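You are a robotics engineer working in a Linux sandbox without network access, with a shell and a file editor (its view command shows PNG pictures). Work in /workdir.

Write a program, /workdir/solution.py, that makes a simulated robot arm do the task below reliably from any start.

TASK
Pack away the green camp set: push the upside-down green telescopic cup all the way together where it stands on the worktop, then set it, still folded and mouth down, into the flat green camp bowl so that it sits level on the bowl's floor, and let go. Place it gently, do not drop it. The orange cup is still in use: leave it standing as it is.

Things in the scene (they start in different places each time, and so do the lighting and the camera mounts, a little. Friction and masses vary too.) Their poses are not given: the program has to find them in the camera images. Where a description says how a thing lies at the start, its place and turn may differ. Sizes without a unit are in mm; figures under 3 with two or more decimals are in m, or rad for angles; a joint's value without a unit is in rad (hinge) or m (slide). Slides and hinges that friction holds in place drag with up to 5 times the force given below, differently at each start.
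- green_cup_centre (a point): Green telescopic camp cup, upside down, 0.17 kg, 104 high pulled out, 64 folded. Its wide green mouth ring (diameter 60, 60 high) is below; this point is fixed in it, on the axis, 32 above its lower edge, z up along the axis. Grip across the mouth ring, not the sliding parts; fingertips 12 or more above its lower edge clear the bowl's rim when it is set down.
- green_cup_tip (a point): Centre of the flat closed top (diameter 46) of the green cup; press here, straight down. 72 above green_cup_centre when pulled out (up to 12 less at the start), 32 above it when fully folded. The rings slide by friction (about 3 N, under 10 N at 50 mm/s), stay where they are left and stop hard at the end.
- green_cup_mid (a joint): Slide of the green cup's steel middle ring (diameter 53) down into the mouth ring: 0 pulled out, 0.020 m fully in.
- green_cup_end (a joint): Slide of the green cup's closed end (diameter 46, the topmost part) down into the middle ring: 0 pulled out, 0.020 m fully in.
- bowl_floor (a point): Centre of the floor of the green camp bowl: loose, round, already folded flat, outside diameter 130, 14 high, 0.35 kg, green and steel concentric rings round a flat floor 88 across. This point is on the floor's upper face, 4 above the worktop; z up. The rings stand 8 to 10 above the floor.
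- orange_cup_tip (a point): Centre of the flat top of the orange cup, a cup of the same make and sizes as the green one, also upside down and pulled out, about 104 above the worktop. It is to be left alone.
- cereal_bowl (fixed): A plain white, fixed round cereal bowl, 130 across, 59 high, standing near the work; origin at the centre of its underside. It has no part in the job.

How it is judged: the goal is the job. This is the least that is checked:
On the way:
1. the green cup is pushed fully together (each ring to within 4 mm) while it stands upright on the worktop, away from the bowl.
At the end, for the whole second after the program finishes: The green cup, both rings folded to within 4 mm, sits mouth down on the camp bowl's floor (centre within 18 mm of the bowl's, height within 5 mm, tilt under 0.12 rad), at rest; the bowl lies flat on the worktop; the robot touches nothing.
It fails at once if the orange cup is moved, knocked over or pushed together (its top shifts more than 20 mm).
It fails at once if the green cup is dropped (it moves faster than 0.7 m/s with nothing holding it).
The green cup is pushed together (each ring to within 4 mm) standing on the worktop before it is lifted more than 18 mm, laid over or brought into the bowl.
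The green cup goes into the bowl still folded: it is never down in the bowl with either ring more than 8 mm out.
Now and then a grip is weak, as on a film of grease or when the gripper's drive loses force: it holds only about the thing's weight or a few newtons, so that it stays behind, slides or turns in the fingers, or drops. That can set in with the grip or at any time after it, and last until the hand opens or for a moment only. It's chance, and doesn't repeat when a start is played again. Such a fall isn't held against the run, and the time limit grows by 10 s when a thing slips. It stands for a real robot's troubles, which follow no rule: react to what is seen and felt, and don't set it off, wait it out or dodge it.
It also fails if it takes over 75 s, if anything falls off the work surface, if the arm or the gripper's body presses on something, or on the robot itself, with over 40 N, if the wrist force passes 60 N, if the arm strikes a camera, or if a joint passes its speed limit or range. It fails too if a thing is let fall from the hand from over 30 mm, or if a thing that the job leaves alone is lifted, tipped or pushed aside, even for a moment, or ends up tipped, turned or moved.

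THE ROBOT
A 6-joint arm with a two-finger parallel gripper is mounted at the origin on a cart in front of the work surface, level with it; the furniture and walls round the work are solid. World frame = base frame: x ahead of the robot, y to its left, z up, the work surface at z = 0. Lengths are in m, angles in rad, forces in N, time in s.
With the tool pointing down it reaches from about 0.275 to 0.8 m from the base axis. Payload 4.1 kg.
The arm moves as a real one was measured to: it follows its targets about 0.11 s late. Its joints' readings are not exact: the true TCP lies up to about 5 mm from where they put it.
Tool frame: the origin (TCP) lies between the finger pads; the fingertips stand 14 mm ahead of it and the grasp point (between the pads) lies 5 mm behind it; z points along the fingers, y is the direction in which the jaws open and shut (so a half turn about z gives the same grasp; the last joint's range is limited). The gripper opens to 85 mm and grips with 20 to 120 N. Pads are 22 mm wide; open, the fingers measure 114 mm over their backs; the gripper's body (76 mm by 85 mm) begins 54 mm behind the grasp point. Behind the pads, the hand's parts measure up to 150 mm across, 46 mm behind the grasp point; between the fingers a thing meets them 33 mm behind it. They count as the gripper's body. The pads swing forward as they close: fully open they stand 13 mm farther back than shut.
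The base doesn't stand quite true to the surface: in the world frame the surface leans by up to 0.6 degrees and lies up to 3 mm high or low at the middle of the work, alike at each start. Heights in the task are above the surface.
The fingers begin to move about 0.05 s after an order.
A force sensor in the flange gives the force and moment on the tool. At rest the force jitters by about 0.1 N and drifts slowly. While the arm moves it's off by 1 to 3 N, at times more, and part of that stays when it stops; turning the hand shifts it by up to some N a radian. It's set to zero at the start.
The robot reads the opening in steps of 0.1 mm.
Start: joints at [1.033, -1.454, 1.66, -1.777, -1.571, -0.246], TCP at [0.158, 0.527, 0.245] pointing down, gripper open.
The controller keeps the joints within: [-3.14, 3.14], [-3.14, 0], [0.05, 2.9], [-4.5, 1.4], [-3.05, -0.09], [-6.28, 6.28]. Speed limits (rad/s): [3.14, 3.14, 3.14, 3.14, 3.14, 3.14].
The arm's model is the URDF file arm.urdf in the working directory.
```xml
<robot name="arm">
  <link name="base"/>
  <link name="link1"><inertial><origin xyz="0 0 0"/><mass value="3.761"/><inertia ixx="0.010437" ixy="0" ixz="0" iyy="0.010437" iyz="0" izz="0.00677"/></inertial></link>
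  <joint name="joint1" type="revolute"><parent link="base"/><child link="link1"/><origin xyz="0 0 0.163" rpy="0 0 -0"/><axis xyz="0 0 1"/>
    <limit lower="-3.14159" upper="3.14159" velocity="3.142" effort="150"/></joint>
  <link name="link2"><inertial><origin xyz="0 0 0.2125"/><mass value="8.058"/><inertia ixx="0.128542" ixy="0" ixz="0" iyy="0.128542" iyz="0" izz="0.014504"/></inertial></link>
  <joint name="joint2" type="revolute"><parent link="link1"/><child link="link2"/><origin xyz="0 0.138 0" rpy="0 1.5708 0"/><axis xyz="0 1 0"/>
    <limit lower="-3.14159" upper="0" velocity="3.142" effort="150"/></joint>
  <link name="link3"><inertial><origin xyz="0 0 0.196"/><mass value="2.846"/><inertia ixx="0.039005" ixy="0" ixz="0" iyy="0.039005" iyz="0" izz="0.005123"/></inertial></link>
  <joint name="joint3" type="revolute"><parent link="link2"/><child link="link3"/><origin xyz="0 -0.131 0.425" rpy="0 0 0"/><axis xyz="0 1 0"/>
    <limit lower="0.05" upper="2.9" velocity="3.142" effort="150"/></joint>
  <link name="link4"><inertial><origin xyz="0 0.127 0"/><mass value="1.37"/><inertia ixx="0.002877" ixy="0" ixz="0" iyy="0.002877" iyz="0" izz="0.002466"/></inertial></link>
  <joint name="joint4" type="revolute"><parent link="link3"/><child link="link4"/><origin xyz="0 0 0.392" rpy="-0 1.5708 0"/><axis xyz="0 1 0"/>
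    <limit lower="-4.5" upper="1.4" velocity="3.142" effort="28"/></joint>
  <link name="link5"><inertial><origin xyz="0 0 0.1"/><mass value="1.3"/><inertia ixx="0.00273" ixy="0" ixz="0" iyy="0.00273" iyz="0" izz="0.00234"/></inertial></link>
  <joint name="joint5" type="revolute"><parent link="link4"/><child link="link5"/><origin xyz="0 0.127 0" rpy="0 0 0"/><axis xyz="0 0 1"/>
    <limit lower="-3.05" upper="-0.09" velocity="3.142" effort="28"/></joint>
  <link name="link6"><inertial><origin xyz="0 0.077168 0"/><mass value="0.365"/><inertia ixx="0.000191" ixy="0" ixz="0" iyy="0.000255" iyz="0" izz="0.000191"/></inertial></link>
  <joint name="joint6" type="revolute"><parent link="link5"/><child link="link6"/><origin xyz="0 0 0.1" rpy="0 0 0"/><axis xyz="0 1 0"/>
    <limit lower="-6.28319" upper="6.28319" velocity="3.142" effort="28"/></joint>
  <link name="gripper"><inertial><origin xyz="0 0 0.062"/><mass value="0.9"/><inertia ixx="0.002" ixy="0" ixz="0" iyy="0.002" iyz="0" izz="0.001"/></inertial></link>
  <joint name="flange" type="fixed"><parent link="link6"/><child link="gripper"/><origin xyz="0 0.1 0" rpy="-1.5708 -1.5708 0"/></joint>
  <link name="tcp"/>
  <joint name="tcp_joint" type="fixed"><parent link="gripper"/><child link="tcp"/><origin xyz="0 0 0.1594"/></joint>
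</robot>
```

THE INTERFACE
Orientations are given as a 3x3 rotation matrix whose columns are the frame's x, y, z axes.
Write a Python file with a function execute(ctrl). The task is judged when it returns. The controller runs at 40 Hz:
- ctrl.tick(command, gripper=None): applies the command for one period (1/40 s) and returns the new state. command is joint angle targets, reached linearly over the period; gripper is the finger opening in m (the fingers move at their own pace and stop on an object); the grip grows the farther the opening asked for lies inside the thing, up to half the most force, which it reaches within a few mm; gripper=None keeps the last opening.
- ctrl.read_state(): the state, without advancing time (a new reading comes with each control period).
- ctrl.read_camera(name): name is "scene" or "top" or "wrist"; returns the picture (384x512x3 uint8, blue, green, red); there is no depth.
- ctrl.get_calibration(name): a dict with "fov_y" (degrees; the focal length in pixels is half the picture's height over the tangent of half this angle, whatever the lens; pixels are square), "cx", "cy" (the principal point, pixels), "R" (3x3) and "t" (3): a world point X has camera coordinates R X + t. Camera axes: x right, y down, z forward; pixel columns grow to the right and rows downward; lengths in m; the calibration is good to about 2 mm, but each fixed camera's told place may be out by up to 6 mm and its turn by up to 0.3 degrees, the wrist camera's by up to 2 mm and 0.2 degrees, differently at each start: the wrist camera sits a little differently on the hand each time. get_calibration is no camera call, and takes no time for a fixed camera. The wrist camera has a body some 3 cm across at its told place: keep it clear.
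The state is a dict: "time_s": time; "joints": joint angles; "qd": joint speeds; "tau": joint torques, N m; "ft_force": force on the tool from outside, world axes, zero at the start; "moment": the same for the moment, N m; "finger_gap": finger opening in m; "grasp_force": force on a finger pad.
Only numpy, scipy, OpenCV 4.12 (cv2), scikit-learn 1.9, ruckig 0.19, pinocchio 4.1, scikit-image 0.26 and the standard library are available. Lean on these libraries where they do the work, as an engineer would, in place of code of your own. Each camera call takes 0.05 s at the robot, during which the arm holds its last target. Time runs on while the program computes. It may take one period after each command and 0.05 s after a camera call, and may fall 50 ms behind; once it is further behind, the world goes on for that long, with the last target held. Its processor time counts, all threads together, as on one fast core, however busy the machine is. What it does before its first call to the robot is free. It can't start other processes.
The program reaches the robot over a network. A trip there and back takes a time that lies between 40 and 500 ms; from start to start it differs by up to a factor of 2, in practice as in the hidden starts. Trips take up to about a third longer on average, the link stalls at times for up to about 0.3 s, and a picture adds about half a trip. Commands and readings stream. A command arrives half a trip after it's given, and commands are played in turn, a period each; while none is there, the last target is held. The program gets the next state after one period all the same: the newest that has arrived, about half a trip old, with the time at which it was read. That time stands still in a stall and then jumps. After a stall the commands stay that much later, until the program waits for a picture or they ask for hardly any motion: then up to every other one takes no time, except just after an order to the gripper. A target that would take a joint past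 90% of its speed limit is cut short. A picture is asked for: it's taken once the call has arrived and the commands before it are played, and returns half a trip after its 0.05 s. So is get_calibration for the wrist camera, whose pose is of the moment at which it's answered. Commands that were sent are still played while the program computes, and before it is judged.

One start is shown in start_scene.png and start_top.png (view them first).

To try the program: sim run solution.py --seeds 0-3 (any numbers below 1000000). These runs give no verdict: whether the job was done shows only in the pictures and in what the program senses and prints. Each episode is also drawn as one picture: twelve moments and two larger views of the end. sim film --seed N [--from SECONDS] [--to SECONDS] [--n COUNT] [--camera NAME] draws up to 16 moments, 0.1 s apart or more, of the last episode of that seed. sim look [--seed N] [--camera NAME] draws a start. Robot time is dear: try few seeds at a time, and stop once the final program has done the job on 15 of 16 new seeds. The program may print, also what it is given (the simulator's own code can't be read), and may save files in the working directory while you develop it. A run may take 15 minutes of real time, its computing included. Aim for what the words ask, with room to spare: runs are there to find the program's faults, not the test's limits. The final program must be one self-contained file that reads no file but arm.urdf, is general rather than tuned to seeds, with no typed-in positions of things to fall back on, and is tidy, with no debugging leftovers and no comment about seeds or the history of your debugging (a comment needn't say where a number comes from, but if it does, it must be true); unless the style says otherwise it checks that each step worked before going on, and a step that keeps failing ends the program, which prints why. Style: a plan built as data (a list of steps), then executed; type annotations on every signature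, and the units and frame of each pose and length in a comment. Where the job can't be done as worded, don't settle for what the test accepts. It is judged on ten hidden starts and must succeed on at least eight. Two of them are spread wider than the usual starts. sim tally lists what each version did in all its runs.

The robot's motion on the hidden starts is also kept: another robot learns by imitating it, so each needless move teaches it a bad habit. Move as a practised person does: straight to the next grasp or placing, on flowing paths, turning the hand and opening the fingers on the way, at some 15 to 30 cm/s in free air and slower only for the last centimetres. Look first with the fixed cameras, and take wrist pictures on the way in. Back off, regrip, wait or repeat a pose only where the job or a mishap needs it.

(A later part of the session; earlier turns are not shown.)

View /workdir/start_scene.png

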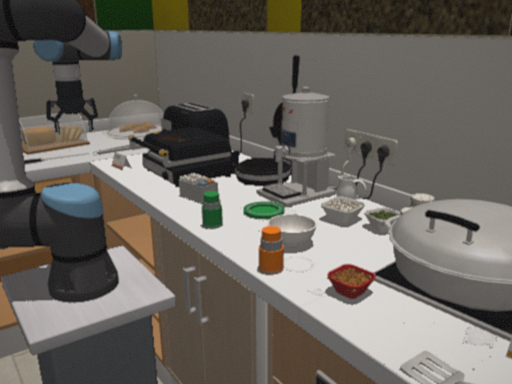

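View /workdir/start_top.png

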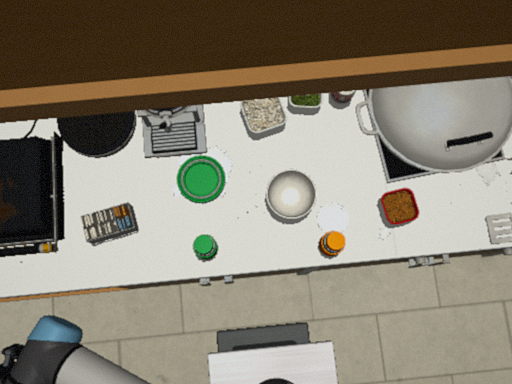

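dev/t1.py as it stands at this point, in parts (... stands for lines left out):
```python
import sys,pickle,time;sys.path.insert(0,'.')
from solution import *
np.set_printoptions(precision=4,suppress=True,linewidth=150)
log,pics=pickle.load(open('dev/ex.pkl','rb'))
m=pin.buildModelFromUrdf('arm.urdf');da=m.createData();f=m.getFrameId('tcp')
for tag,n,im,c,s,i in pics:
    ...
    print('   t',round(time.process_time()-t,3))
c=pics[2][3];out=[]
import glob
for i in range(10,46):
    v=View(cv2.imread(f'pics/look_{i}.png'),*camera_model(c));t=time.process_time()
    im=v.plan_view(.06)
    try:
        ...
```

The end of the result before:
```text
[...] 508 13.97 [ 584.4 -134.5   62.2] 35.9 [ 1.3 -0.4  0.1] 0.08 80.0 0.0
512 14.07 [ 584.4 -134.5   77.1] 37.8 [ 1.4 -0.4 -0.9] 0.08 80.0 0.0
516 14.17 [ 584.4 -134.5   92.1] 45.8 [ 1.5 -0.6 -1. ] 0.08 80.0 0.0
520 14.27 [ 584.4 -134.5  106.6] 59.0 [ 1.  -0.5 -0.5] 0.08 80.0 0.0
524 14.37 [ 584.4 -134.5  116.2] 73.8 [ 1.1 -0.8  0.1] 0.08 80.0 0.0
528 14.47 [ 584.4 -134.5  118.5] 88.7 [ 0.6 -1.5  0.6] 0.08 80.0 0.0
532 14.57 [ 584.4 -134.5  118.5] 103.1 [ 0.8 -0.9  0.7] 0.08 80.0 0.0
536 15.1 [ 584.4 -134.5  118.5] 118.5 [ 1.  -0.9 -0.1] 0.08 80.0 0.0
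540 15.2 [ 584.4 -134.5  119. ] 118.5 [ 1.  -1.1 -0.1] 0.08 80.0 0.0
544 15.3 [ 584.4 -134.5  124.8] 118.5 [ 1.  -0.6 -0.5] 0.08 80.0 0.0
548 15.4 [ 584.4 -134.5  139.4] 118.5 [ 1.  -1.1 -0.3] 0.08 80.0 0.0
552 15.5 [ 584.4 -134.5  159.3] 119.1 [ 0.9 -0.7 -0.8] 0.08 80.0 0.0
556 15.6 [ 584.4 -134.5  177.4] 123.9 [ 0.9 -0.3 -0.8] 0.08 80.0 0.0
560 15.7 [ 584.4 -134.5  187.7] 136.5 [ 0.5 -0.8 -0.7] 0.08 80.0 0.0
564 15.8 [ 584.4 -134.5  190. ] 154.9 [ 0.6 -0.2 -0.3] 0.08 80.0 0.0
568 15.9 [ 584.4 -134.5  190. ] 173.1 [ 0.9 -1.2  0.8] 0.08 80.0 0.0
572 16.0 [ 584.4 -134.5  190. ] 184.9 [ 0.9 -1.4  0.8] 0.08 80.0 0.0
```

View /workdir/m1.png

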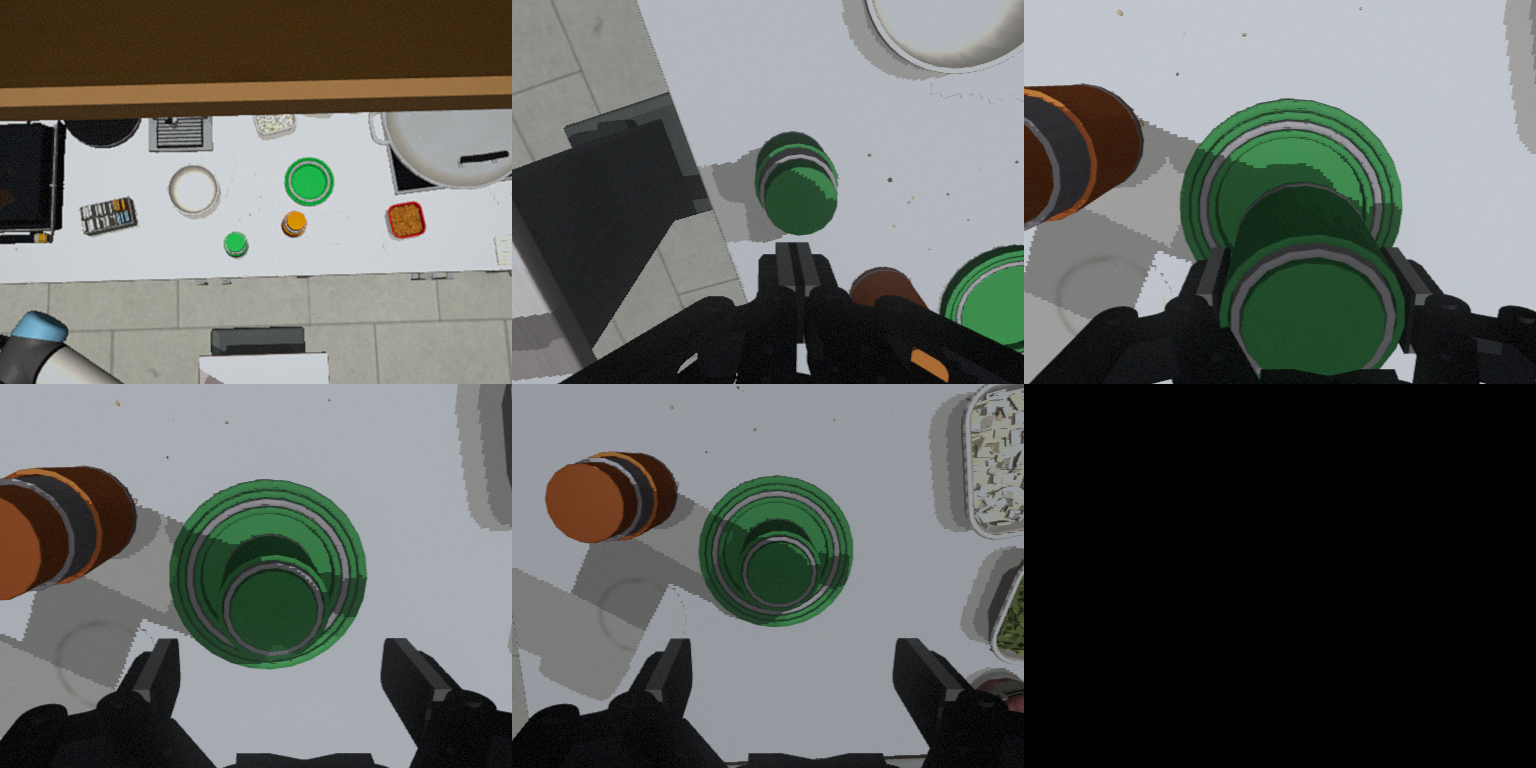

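```bash
cd /workdir; python - <<'E'
s=open('solution.py').read()
def R(a,b,n=1):
    global s
    assert s.count(a)>=1,a
    s=s.replace(a,b)
def between(a,b,new):
    global s
    i=s.index(a);j=s.index(b,i) if b else len(s);s=s[:i]+new+s[j:]
R('''# The part of the worktop that is searched and carried over: world frame, m.
WORK_X, WORK_Y = (0.35, 0.76), (-0.50, 0.50)
BACK_X = 0.68  # tall kitchen things stand behind this
''','''# Bounds of the work: world frame, m.
WORK_X, WORK_Y = (0.32, 0.79), (-0.50, 0.50)  # searched with the top camera
FRONT_X, BACK_X = 0.37, 0.68  # the worktop ends before the first; tall things stand behind the second
INNER_REACH = 0.33  # the hand keeps about this far from the base axis
''')
R('MAX_FAILURES = 3','MAX_FAILURES = 4  # of any one step')
R('''    """A step's check did not hold; the message says why."""
''','''    """A step's check did not hold; the message says why."""


class CupAstray(StepFailed):
    """The cup is out of the hand and not where it should be."""


class GiveUp(Exception):
    """The job cannot go on; the message says why."""
''')
R('''    clutter: Array  # Nx2, points on the outlines of everything else
''','''    clutter: Array  # Nx2, points on the outlines of everything else

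    def shifted(self, shift: Array) -> Layout:
        """The same layout moved as a whole (world xy, m)."""
        return Layout(*(points + shift for points in (self.cup, self.bowl, self.orange, self.cereal, self.clutter)))
''')
R('''    base: Array  # centre of the lower edge, world frame, m
    tilt: float  # from upright, rad
''','''    top: Array  # centre of the closed end, world frame, m
    lowest: float  # world z of the lowest point of its lower edge, m
''')
R('''    return Layout(cup, bowl, orange, find_cereal_bowl(view, bowl), cell_centres(np.argwhere(outlines > 0)))''',
'''    clutter = cell_centres(np.argwhere(outlines > 0))
    return Layout(cup, bowl, orange, find_cereal_bowl(view, bowl), clutter[clutter[:, 0] > FRONT_X])''')
R('''    return Cup(p[:3], float(np.hypot(p[5], p[6])), float(p[3] + p[4]))''',
'''    axis, pulled_out = Rotation.from_rotvec([p[5], p[6], 0.0]).apply([0.0, 0.0, 1.0]), p[3] + p[4]
    return Cup(p[:3] + (FOLDED_HEIGHT + pulled_out) * axis, p[2] - MOUTH_RADIUS * np.hypot(*axis[:2]), pulled_out)''')
between('    def room(bow: float)','# ------------------------------------------------------------------------------------ robot','''    def enough(distances: Array, wanted: float) -> bool:
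        return distances.min() >= min(wanted, min(distances[0], distances[-1]) - 0.005)

    def lift_needed(bow: float) -> float:
        points = start + bowed_line(goal - start, bow, np.linspace(0, 1, 41))
        orange, cereal, clutter = clearances(layout, points)
        over_worktop = enough(points[:, 0] - FRONT_X, 0.04) and enough(BACK_X - points[:, 0], 0.0)
        if bow != 0 and not over_worktop:
            return np.inf
        if not enough(orange, CARRY_RADIUS + 0.025):
            return OPEN_HEIGHT + MOST_SLIDE
        if not enough(cereal, MOUTH_RADIUS + 0.020) or (bow != 0 and not enough(clutter, MOUTH_RADIUS + 0.010)):
            return CEREAL_HEIGHT + MOST_SLIDE
        return CARRY_LIFT

    widest = min(10, int(35 * np.linalg.norm(goal - start)))
    lift, _, bow = min((lift_needed(bow), abs(bow), bow) for bow in 0.01 * np.arange(-widest, widest + 1))
    return float(bow), lift


''')
R('worktop; straight over them if not.','worktop; over them if not.')
R('''LEAVE_HEIGHT =''','''MOST_SLIDE = 0.040  # how far the cup can slide down the pads before it falls out
LEAVE_HEIGHT =''')
R('''raise StepFailed("the path leaves the arm's reach")''','''raise GiveUp("the path leaves the arm's reach")''')
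between('    def creep_down','    def top_view','''    def creep_down(self, clear: float, lowest: float, felt: Callable[[], bool], force_cap: float) -> bool:
        """Lower the TCP until contact is felt or it is at lowest (world z, m); return whether felt.

        Below clear (world z, m) the target never leads the last reading by more than the arm
        gives under force_cap (N), which bounds the force however late the readings come.
        """
        give = 2.7e-5 + 1.14e-4 * np.sum(self.pose[:2] ** 2)  # m/N, measured; it grows with the reach
        for _ in range(round(15.0 / PERIOD)):
            if felt():
                return True
            height = self.position()[2]
            if height <= lowest:
                break
            step = np.clip(self.pose[2] - min(clear, height - force_cap * give), 0.0, CREEP_SPEED * PERIOD)
            self.command(self.pose + rise(-step))
        return False

''')
R('''        self.state = self.ctrl.tick(joints, self.gap)
        if self.state["time_s"] > self.recent[-1]["time_s"]:
            self.recent = self.recent[-2:] + [self.state]
''','''        self.note(self.ctrl.tick(joints, self.gap))
''')
R('''    def command(self''','''    def note(self, state: dict[str, Any]) -> None:
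        """Take in a reading; one repeated by a stalled link counts once."""
        self.state = state
        if state["time_s"] > self.recent[-1]["time_s"]:
            self.recent = self.recent[-2:] + [state]

    def command(self''')
R('''        self.state = self.ctrl.read_state()
        self.recent = self.recent[-2:] + [self.state]
''','''        self.note(self.ctrl.read_state())
''')
between('@dataclass\nclass Job:',None,'''@dataclass
class Job:
    """What is known so far: world frame, m."""
    robot: Robot
    layout: Layout = field(init=False)
    cup: Array = field(init=False)  # centre of the cup's lower edge, where it was last known to be
    bowl: Array = field(init=False)  # xy of the camp bowl's centre
    ring_out: float = 0.85 * RING_TRAVEL  # how far each ring is thought to stand out
    worktop: float = 0.0  # z of the worktop as the arm's readings have it
    hang: float = GRIP_HEIGHT  # the held cup's lowest point below the TCP
    hang_doubt: float = 0.0  # how much lower than that it may reach
    done: bool = False


def shift_to(robot: Robot, place: Array, yaw: float | None = None) -> Array:
    """The level pose shift that puts the hand over place (world xy, m), at heading yaw (rad) if given."""
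    return np.array([*(place[:2] - robot.pose[:2]), 0.0, 0.0 if yaw is None else yaw - robot.pose[3]])


def survey(job: Job) -> None:
    """Find the things with the top camera."""
    job.layout = find_layout(job.robot.top_view())
    job.cup, job.bowl = np.append(job.layout.cup, 0.0), job.layout.bowl


def reach_over_cup(job: Job) -> None:
    """Go above the cup, turning the hand and shutting the fingers on the way."""
    robot = job.robot
    robot.gap = 0.0
    shift = shift_to(robot, job.cup, choose_yaw(job.layout, job.cup[:2], robot.pose[3]))
    nearest = np.linalg.norm(np.linspace(robot.pose[:2], job.cup[:2]), axis=1).min()
    bow = max(0.0, INNER_REACH - nearest) * np.sign(-shift[1])
    robot.follow(stroke(shift + rise(LOOK_HEIGHT - robot.pose[2]), FREE_SPEED, bow))


def aim_at_cup(job: Job) -> None:
    """Pin the cup down with the wrist camera, and carry the correction over to the other things."""
    cup = fit_cup(job.robot.wrist_view(), grid_around(job.cup, 0.030, 0.003), job.ring_out, may_tilt=False)
    print(f"  cup's top at {np.round(cup.top, 4)} m, pulled out by {cup.pulled_out:.4f} m")
    job.layout = job.layout.shifted(cup.top[:2] - job.layout.cup)
    job.cup, job.bowl = np.append(job.layout.cup, 0.0), job.layout.bowl


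def fold_cup(job: Job) -> None:
    """Press the cup's top down with the shut fingertips until the rings stop hard."""
    robot = job.robot
    unloaded = robot.push()

    def stopped() -> bool:
        return robot.push() - unloaded > STOP_FORCE

    above, folded = OPEN_HEIGHT + TIP_AHEAD + 0.005, FOLDED_HEIGHT + TIP_AHEAD  # TCP heights, m
    press = descent(robot.pose[2] - above, above - folded - 0.0045, FOLD_SPEED)
    robot.follow(overlay((0, stroke(shift_to(robot, job.cup), NEAR_SPEED)), (0, press)), stopped)
    if not robot.creep_down(folded + 0.0025, folded - 0.010, stopped, FOLD_FORCE_CAP):
        raise StepFailed("no hard stop was felt")
    excess = robot.position()[2] - folded
    print(f"  hard stop {excess:+.4f} m from the nominal folded height")
    if excess > 0.007:
        job.ring_out = excess / 2
        raise StepFailed("the rings stopped short of the folded height")
    job.worktop = job.cup[2] = excess


def back_off(job: Job) -> None:
    """Go straight up to where the cup can be seen."""
    job.robot.follow(stroke(rise(LOOK_HEIGHT - job.robot.pose[2]), NEAR_SPEED))


def open_round_cup(job: Job) -> None:
    """Ease off the cup's top, spread the fingers and lower them round the mouth ring."""
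    robot = job.robot
    eased = job.cup[2] + FOLDED_HEIGHT + TIP_AHEAD + 0.003  # TCP height, m
    open_at, lower_at = 6, 23  # periods: the fingers have spread past the cup before they come down
    path = overlay((0, stroke(rise(eased - robot.pose[2]), NEAR_SPEED)),
                   (lower_at, stroke(rise(job.cup[2] + GRIP_HEIGHT - eased), NEAR_SPEED)))
    robot.follow(path[:open_at])
    robot.gap = OPEN_GAP
    robot.follow(path[open_at:] - path[open_at - 1])


def grip_cup(job: Job) -> None:
    """Shut the fingers on the mouth ring and check that they hold it."""
    robot = job.robot
    robot.hold(1.0, robot.hand_open)
    robot.gap = GRIP_GAP

    def settled() -> bool:
        gaps = [state["finger_gap"] for state in robot.recent]
        return not robot.hand_open() and np.ptp(gaps) < 0.0003

    def firm() -> bool:
        return robot.state["grasp_force"] > LEAST_GRIP_FORCE

    robot.hold(1.5, settled)
    if not firm():
        robot.gap -= (GRIP_FORCE - robot.state["grasp_force"]) / GRIP_STIFFNESS
        robot.hold(0.8, firm)
    grip = f"{robot.state['grasp_force']:.1f} N at an opening of {robot.state['finger_gap']:.4f} m"
    if robot.hand_empty():
        raise CupAstray("there is no cup between the fingers")
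    if not firm():
        raise StepFailed(f"the grip is weak: {grip}")
    print(f"  grip {grip}")
    job.hang = robot.pose[2] - job.cup[2]


def reopen(job: Job) -> None:
    """Open the fingers where they are."""
    job.robot.gap = OPEN_GAP
    if not job.robot.hold(1.5, job.robot.hand_open):
        raise StepFailed("the fingers did not open")


def follow_with_cup(job: Job, offsets: Array, jammed: Callable[[], bool] | None = None) -> None:
    """Follow pose offsets (world frame; m, rad), keeping track of the cup; brake if it is lost or jams."""
    robot = job.robot

    def alarm() -> bool:
        if robot.state["grasp_force"] >= EMPTY_FORCE:
            job.cup = np.append(robot.position()[:2], job.worktop)
        return robot.hand_empty() or (jammed is not None and jammed())

    robot.follow(offsets, alarm)
    if robot.hand_empty():
        raise CupAstray("the cup slipped out of the fingers")


def carry_cup(job: Job) -> None:
    """Lift the cup and swing it over the bowl in one movement."""
    robot = job.robot
    bow, lift = choose_route(job.layout, robot.pose[:2], job.bowl)
    print(f"  route bowed by {bow:.2f} m, lifted by {lift:.3f} m")
    up = stroke(rise(job.worktop + lift + job.hang - robot.pose[2]), CARRY_SPEED)
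    across = stroke(shift_to(robot, job.bowl, choose_yaw(job.layout, job.bowl, robot.pose[3])), CARRY_SPEED, bow)
    down = stroke(rise(CARRY_LIFT - lift), CARRY_SPEED)
    set_off = int(np.argmax(up[:, 2] > up[-1, 2] - 0.025))
    come_down = set_off + int(np.argmax(np.linalg.norm(across[:, :2] - across[-1, :2], axis=1) < 0.025))
    follow_with_cup(job, overlay((0, up), (set_off, across), (come_down, down)))


def aim_at_bowl(job: Job) -> None:
    """See where the bowl is, and how the cup now hangs in the fingers."""
    robot = job.robot
    view = robot.wrist_view()
    if robot.state["grasp_force"] < EMPTY_FORCE and robot.hold(0.4, robot.hand_empty):
        raise CupAstray("the cup slipped out of the fingers")
    try:
        job.bowl = fit_bowl(view, np.append(job.bowl, job.worktop))
    except StepFailed as failure:
        print(f"  {failure}; keeping its place as seen before")
    bases = grid_around(robot.position() - (0, 0, job.hang), 0.003, 0.003)
    slides = np.outer(np.arange(-0.008, MOST_SLIDE, 0.002), (0, 0, -1))
    try:
        cup = fit_cup(view, (bases[:, None] + slides).reshape(-1, 3), 0.0, may_tilt=True)
        job.hang, job.hang_doubt = robot.position()[2] - cup.lowest, 0.0
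    except StepFailed as failure:
        print(f"  {failure}; feeling for the bowl's floor from higher up")
        job.hang_doubt = MOST_SLIDE
    print(f"  bowl at {np.round(job.bowl, 4)} m; the cup hangs {job.hang:.4f} m below the TCP")


def set_cup_down(job: Job) -> None:
    """Lower the cup into the bowl until it is felt to stand on the floor."""
    robot = job.robot
    unloaded = robot.push()

    def touching() -> bool:
        return robot.push() - unloaded > TOUCH_FORCE

    def jammed() -> bool:
        return robot.push() - unloaded > 2 * TOUCH_FORCE

    seated = job.worktop + BOWL_FLOOR + job.hang  # TCP height, m
    clear = seated + job.hang_doubt + 0.002
    lower = profile(max(robot.pose[2] - clear - 0.002, 0.002), NEAR_SPEED, end_speed=CREEP_SPEED)
    line_up = stroke(shift_to(robot, job.bowl), NEAR_SPEED)
    follow_with_cup(job, overlay((0, line_up), (0, np.outer(lower, rise(-1.0)))), jammed)
    job.cup = np.append(job.bowl, job.worktop + BOWL_FLOOR)
    # In a weak grip the cup slides up the pads instead of pushing back; the last look decides.
    felt = robot.creep_down(clear, seated - 0.006, touching, PLACE_FORCE_CAP)
    print(f"  floor {'felt' if felt else 'not felt'}, {robot.position()[2] - seated:+.4f} m from the expected height")


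def let_go(job: Job) -> None:
    """Open the fingers and draw them up clear of the cup."""
    robot = job.robot
    robot.gap = OPEN_GAP
    robot.hold(0.15)
    robot.follow(stroke(rise(job.worktop + LEAVE_HEIGHT - robot.pose[2]), NEAR_SPEED))
    if not robot.hold(1.0, robot.hand_open):
        raise GiveUp("the fingers did not open")


def is_packed(job: Job, view: View, cup: Cup) -> bool:
    """Whether the cup stands in the middle of the bowl, so near it that it cannot lean on the rings."""
    job.bowl = fit_bowl(view, np.append(job.bowl, job.worktop))
    off_centre = np.linalg.norm(cup.top[:2] - job.bowl)
    print(f"  cup's top {off_centre:.4f} m off the bowl's centre and {cup.top[2] - job.worktop:.4f} m "
          f"above the worktop, pulled out by {cup.pulled_out:.4f} m")
    if cup.pulled_out > 0.008:
        raise GiveUp("the cup has come unfolded")
    return bool(off_centre < 0.007)


def check_result(job: Job) -> None:
    """Look at the cup in the bowl."""
    view = job.robot.wrist_view()
    job.done = is_packed(job, view, fit_cup(view, grid_around(job.cup, 0.027, 0.003), 0.0, may_tilt=True))
    if not job.done:
        raise CupAstray("the cup is not in the middle of the bowl")


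def rise_over_cup(job: Job) -> None:
    """Open the empty hand and go above where the cup was last."""
    robot = job.robot
    robot.gap = OPEN_GAP
    up = stroke(rise(LOOK_HEIGHT - robot.pose[2]), CARRY_SPEED)
    robot.follow(overlay((4, up), (4 + len(up) // 2, stroke(shift_to(robot, job.cup), CARRY_SPEED))))


def find_cup_again(job: Job) -> None:
    """Search round where the cup was last; it may already be in its place."""
    view = job.robot.wrist_view()
    cup = fit_cup(view, grid_around(np.append(job.cup[:2], job.worktop + BOWL_FLOOR), 0.12, 0.004), 0.0, may_tilt=True)
    print(f"  cup's top at {np.round(cup.top, 4)} m")
    job.cup = np.append(cup.top[:2], job.worktop)
    if np.linalg.norm(cup.top[:2] - job.bowl) < BOWL_RADIUS + MOUTH_RADIUS + 0.010:
        job.cup[2] = np.clip(cup.top[2] - FOLDED_HEIGHT, job.worktop + BOWL_FLOOR, job.worktop + BOWL_HEIGHT)
        job.done = is_packed(job, view, cup)


def return_to_cup(job: Job) -> None:
    """Line the open fingers up over the found cup and lower them round it."""
    robot = job.robot
    line_up = stroke(shift_to(robot, job.cup, choose_yaw(job.layout, job.cup[:2], robot.pose[3])), CARRY_SPEED)
    down = stroke(rise(job.cup[2] + GRIP_HEIGHT - robot.pose[2]), NEAR_SPEED)
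    robot.follow(overlay((0, line_up), (max(0, len(line_up) - 16), down)))


# ------------------------------------------------------------------------------------- plan

Action = Callable[[Job], None]


@dataclass(frozen=True)
class Recovery:
    """The actions that mend one kind of failure, and the action the plan then resumes from."""
    failure: type[StepFailed]
    actions: tuple[Action, ...]
    resume: Action


@dataclass(frozen=True)
class Step:
    """An action and its recoveries; on a failure that none covers, the action is tried again."""
    action: Action
    recoveries: tuple[Recovery, ...] = ()


FETCH_AGAIN = (rise_over_cup, find_cup_again, return_to_cup)
REFETCH = Recovery(CupAstray, FETCH_AGAIN, resume=grip_cup)
PLAN = [
    Step(survey),
    Step(reach_over_cup),
    Step(aim_at_cup),
    Step(fold_cup, (Recovery(StepFailed, (back_off,), resume=aim_at_cup),)),
    Step(open_round_cup),
    Step(grip_cup, (REFETCH, Recovery(StepFailed, (reopen,), resume=grip_cup))),
    Step(carry_cup, (REFETCH,)),
    Step(aim_at_bowl, (REFETCH,)),
    Step(set_cup_down, (REFETCH,)),
    Step(let_go),
    Step(check_result, (Recovery(StepFailed, FETCH_AGAIN, resume=grip_cup),)),
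]


def run_plan(job: Job) -> None:
    """Work through the plan, mending what fails, until the job is seen to be done."""
    failures: Counter[str] = Counter()
    queue = list(PLAN)
    while not job.done:
        step = queue.pop(0)
        name = step.action.__name__
        print(f"{job.robot.state['time_s']:5.1f} s: {name}")
        try:
            step.action(job)
        except StepFailed as failure:
            print(f"  failed: {failure}")
            failures[name] += 1
            if failures[name] >= MAX_FAILURES:
                raise GiveUp(f"{name} failed {MAX_FAILURES} times, last because {failure}") from failure
            recovery = next((r for r in step.recoveries if isinstance(failure, r.failure)), None)
            if recovery is None:
                queue.insert(0, step)
            else:
                resume = [s.action for s in PLAN].index(recovery.resume)
                queue = [Step(action) for action in recovery.actions] + PLAN[resume:]


def execute(ctrl: Any) -> None:
    """Pack the green camp set away, or print why that failed."""
    try:
        run_plan(Job(Robot(ctrl)))
    except GiveUp as reason:
        print(f"Giving up: {reason}.")
    else:
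        print("Done: the folded cup sits in the camp bowl.")
''')
R('''all(s["grasp_force"] < 0.2 and''','''all(s["grasp_force"] < EMPTY_FORCE and''')
R('''    def hand_empty(self)''','''    def hand_open(self) -> bool:
        """Whether the fingers stand wider than the cup."""
        return self.state["finger_gap"] > 2 * MOUTH_RADIUS + 0.005

    def hand_empty(self)''')
R('GRIP_STIFFNESS = 28e3','EMPTY_FORCE = 0.2  # on a pad that touches nothing\nGRIP_STIFFNESS = 28e3')
R("    robot.hold(1.0, robot.hand_open)\n    robot.gap = GRIP_GAP","    robot.gap = GRIP_GAP")
R('''        return not robot.hand_open() and np.ptp(gaps) < 0.0003''','''        return abs(gaps[-1] - 2 * MOUTH_RADIUS) < 0.004 and np.ptp(gaps) < 0.0003''')
R('''    if not robot.hold(1.0, robot.hand_open):
        raise GiveUp''','''    if not (robot.hand_open() or robot.hold(1.0, robot.hand_open)):
        raise GiveUp''')
open('solution.py','w').write(s)
E
for s in $(seq 500000 500035); do sim look --seed $s --camera top >/dev/null; done; ls pics | grep look | wc -l
sed -i 's/for i in range(10,46)/for i in range(46,82)/; s/f.{i-10} /f'"'"'{i-46} /' dev/t1.py
OMP_NUM_THREADS=1 python dev/t1.py
cat > dev/t4.py <<'E'
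import sys,pickle;sys.path.insert(0,'.')
import solution as S;from solution import *
c=pickle.load(open('dev/ex.pkl','rb'))[1][2][3]
o=cv2.filter2D;rec=[]
def f(*a,**k):
    r=o(*a,**k);p=cell_centres(np.unravel_index(r.argmax(),r.shape));rec.append((r.max(),blank_disc(r,p,.07).max()));return r
cv2.filter2D=f
for i in range(10,82):find_layout(View(cv2.imread(f'pics/look_{i}.png'),*camera_model(c)))
r=np.array(rec).reshape(-1,3,2);print(r[:,:,0].min(0),r[:,:,1].max(0),(r[:,:,0]-r[:,:,1]).min(0))
E
python dev/t4.py
```

View /workdir/m1.png

```text
81
   t 0.0
   t 0.0
   t 0.0
look Cup(top=array([0.4587, 0.1101, 0.0966]), lowest=np.float64(-0.002704489895337417), pulled_out=np.float64(0.03528295042319779))
   t 0.018
near Cup(top=array([0.4587, 0.1099, 0.0959]), lowest=np.float64(-0.002922651976696021), pulled_out=np.float64(0.03481567860414877))
   t 0.014
pressed Cup(top=array([0.4586, 0.1098, 0.0607]), lowest=np.float64(-0.002372974980501188), pulled_out=np.float64(-0.00113787927011389))
   t 0.015
open Cup(top=array([0.4588, 0.1099, 0.0614]), lowest=np.float64(-0.0020277801014096752), pulled_out=np.float64(-0.0007587695545830146))
   t 0.014
around Cup(top=array([0.4588, 0.1098, 0.0612]), lowest=np.float64(-0.0022244681459983114), pulled_out=np.float64(-0.000839162579595478))
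   t 0.017
grip Cup(top=array([0.4594, 0.1091, 0.0615]), lowest=np.float64(-0.0016958508237774211), pulled_out=np.float64(-0.001151920118997325))
   t 0.015
lift [0.4584 0.1097 0.0296] Cup(top=array([0.4591, 0.1091, 0.0909]), lowest=np.float64(0.027803661011566904), pulled_out=np.float64(-0.0011976309790144996))
   t 0.013
hover [ 0.6219 -0.1072  0.0295] Cup(top=array([ 0.6226, -0.1078,  0.0908]), lowest=np.float64(0.02748030712994247), pulled_out=np.float64(-0.001085532687176548))
[ 0.6211 -0.1089]
   t 0.025
down [ 0.6228 -0.1075  0.0051] Cup(top=array([ 0.6233, -0.108 ,  0.0664]), lowest=np.float64(0.0031699289311395993), pulled_out=np.float64(-0.0011373594348587472))
[ 0.621  -0.1087]
   t 0.024
end Cup(top=array([ 0.6234, -0.1078,  0.0668]), lowest=np.float64(0.004537458006797956), pulled_out=np.float64(-0.0019082490579723072))
[ 0.6205 -0.1089]
   t 0.063
0.03562163000000007
[0.7956535 0.629055  0.5825106] [0.24117115 0.01833569 0.68669176] [0.6281316  0.629055   0.02087182]
```

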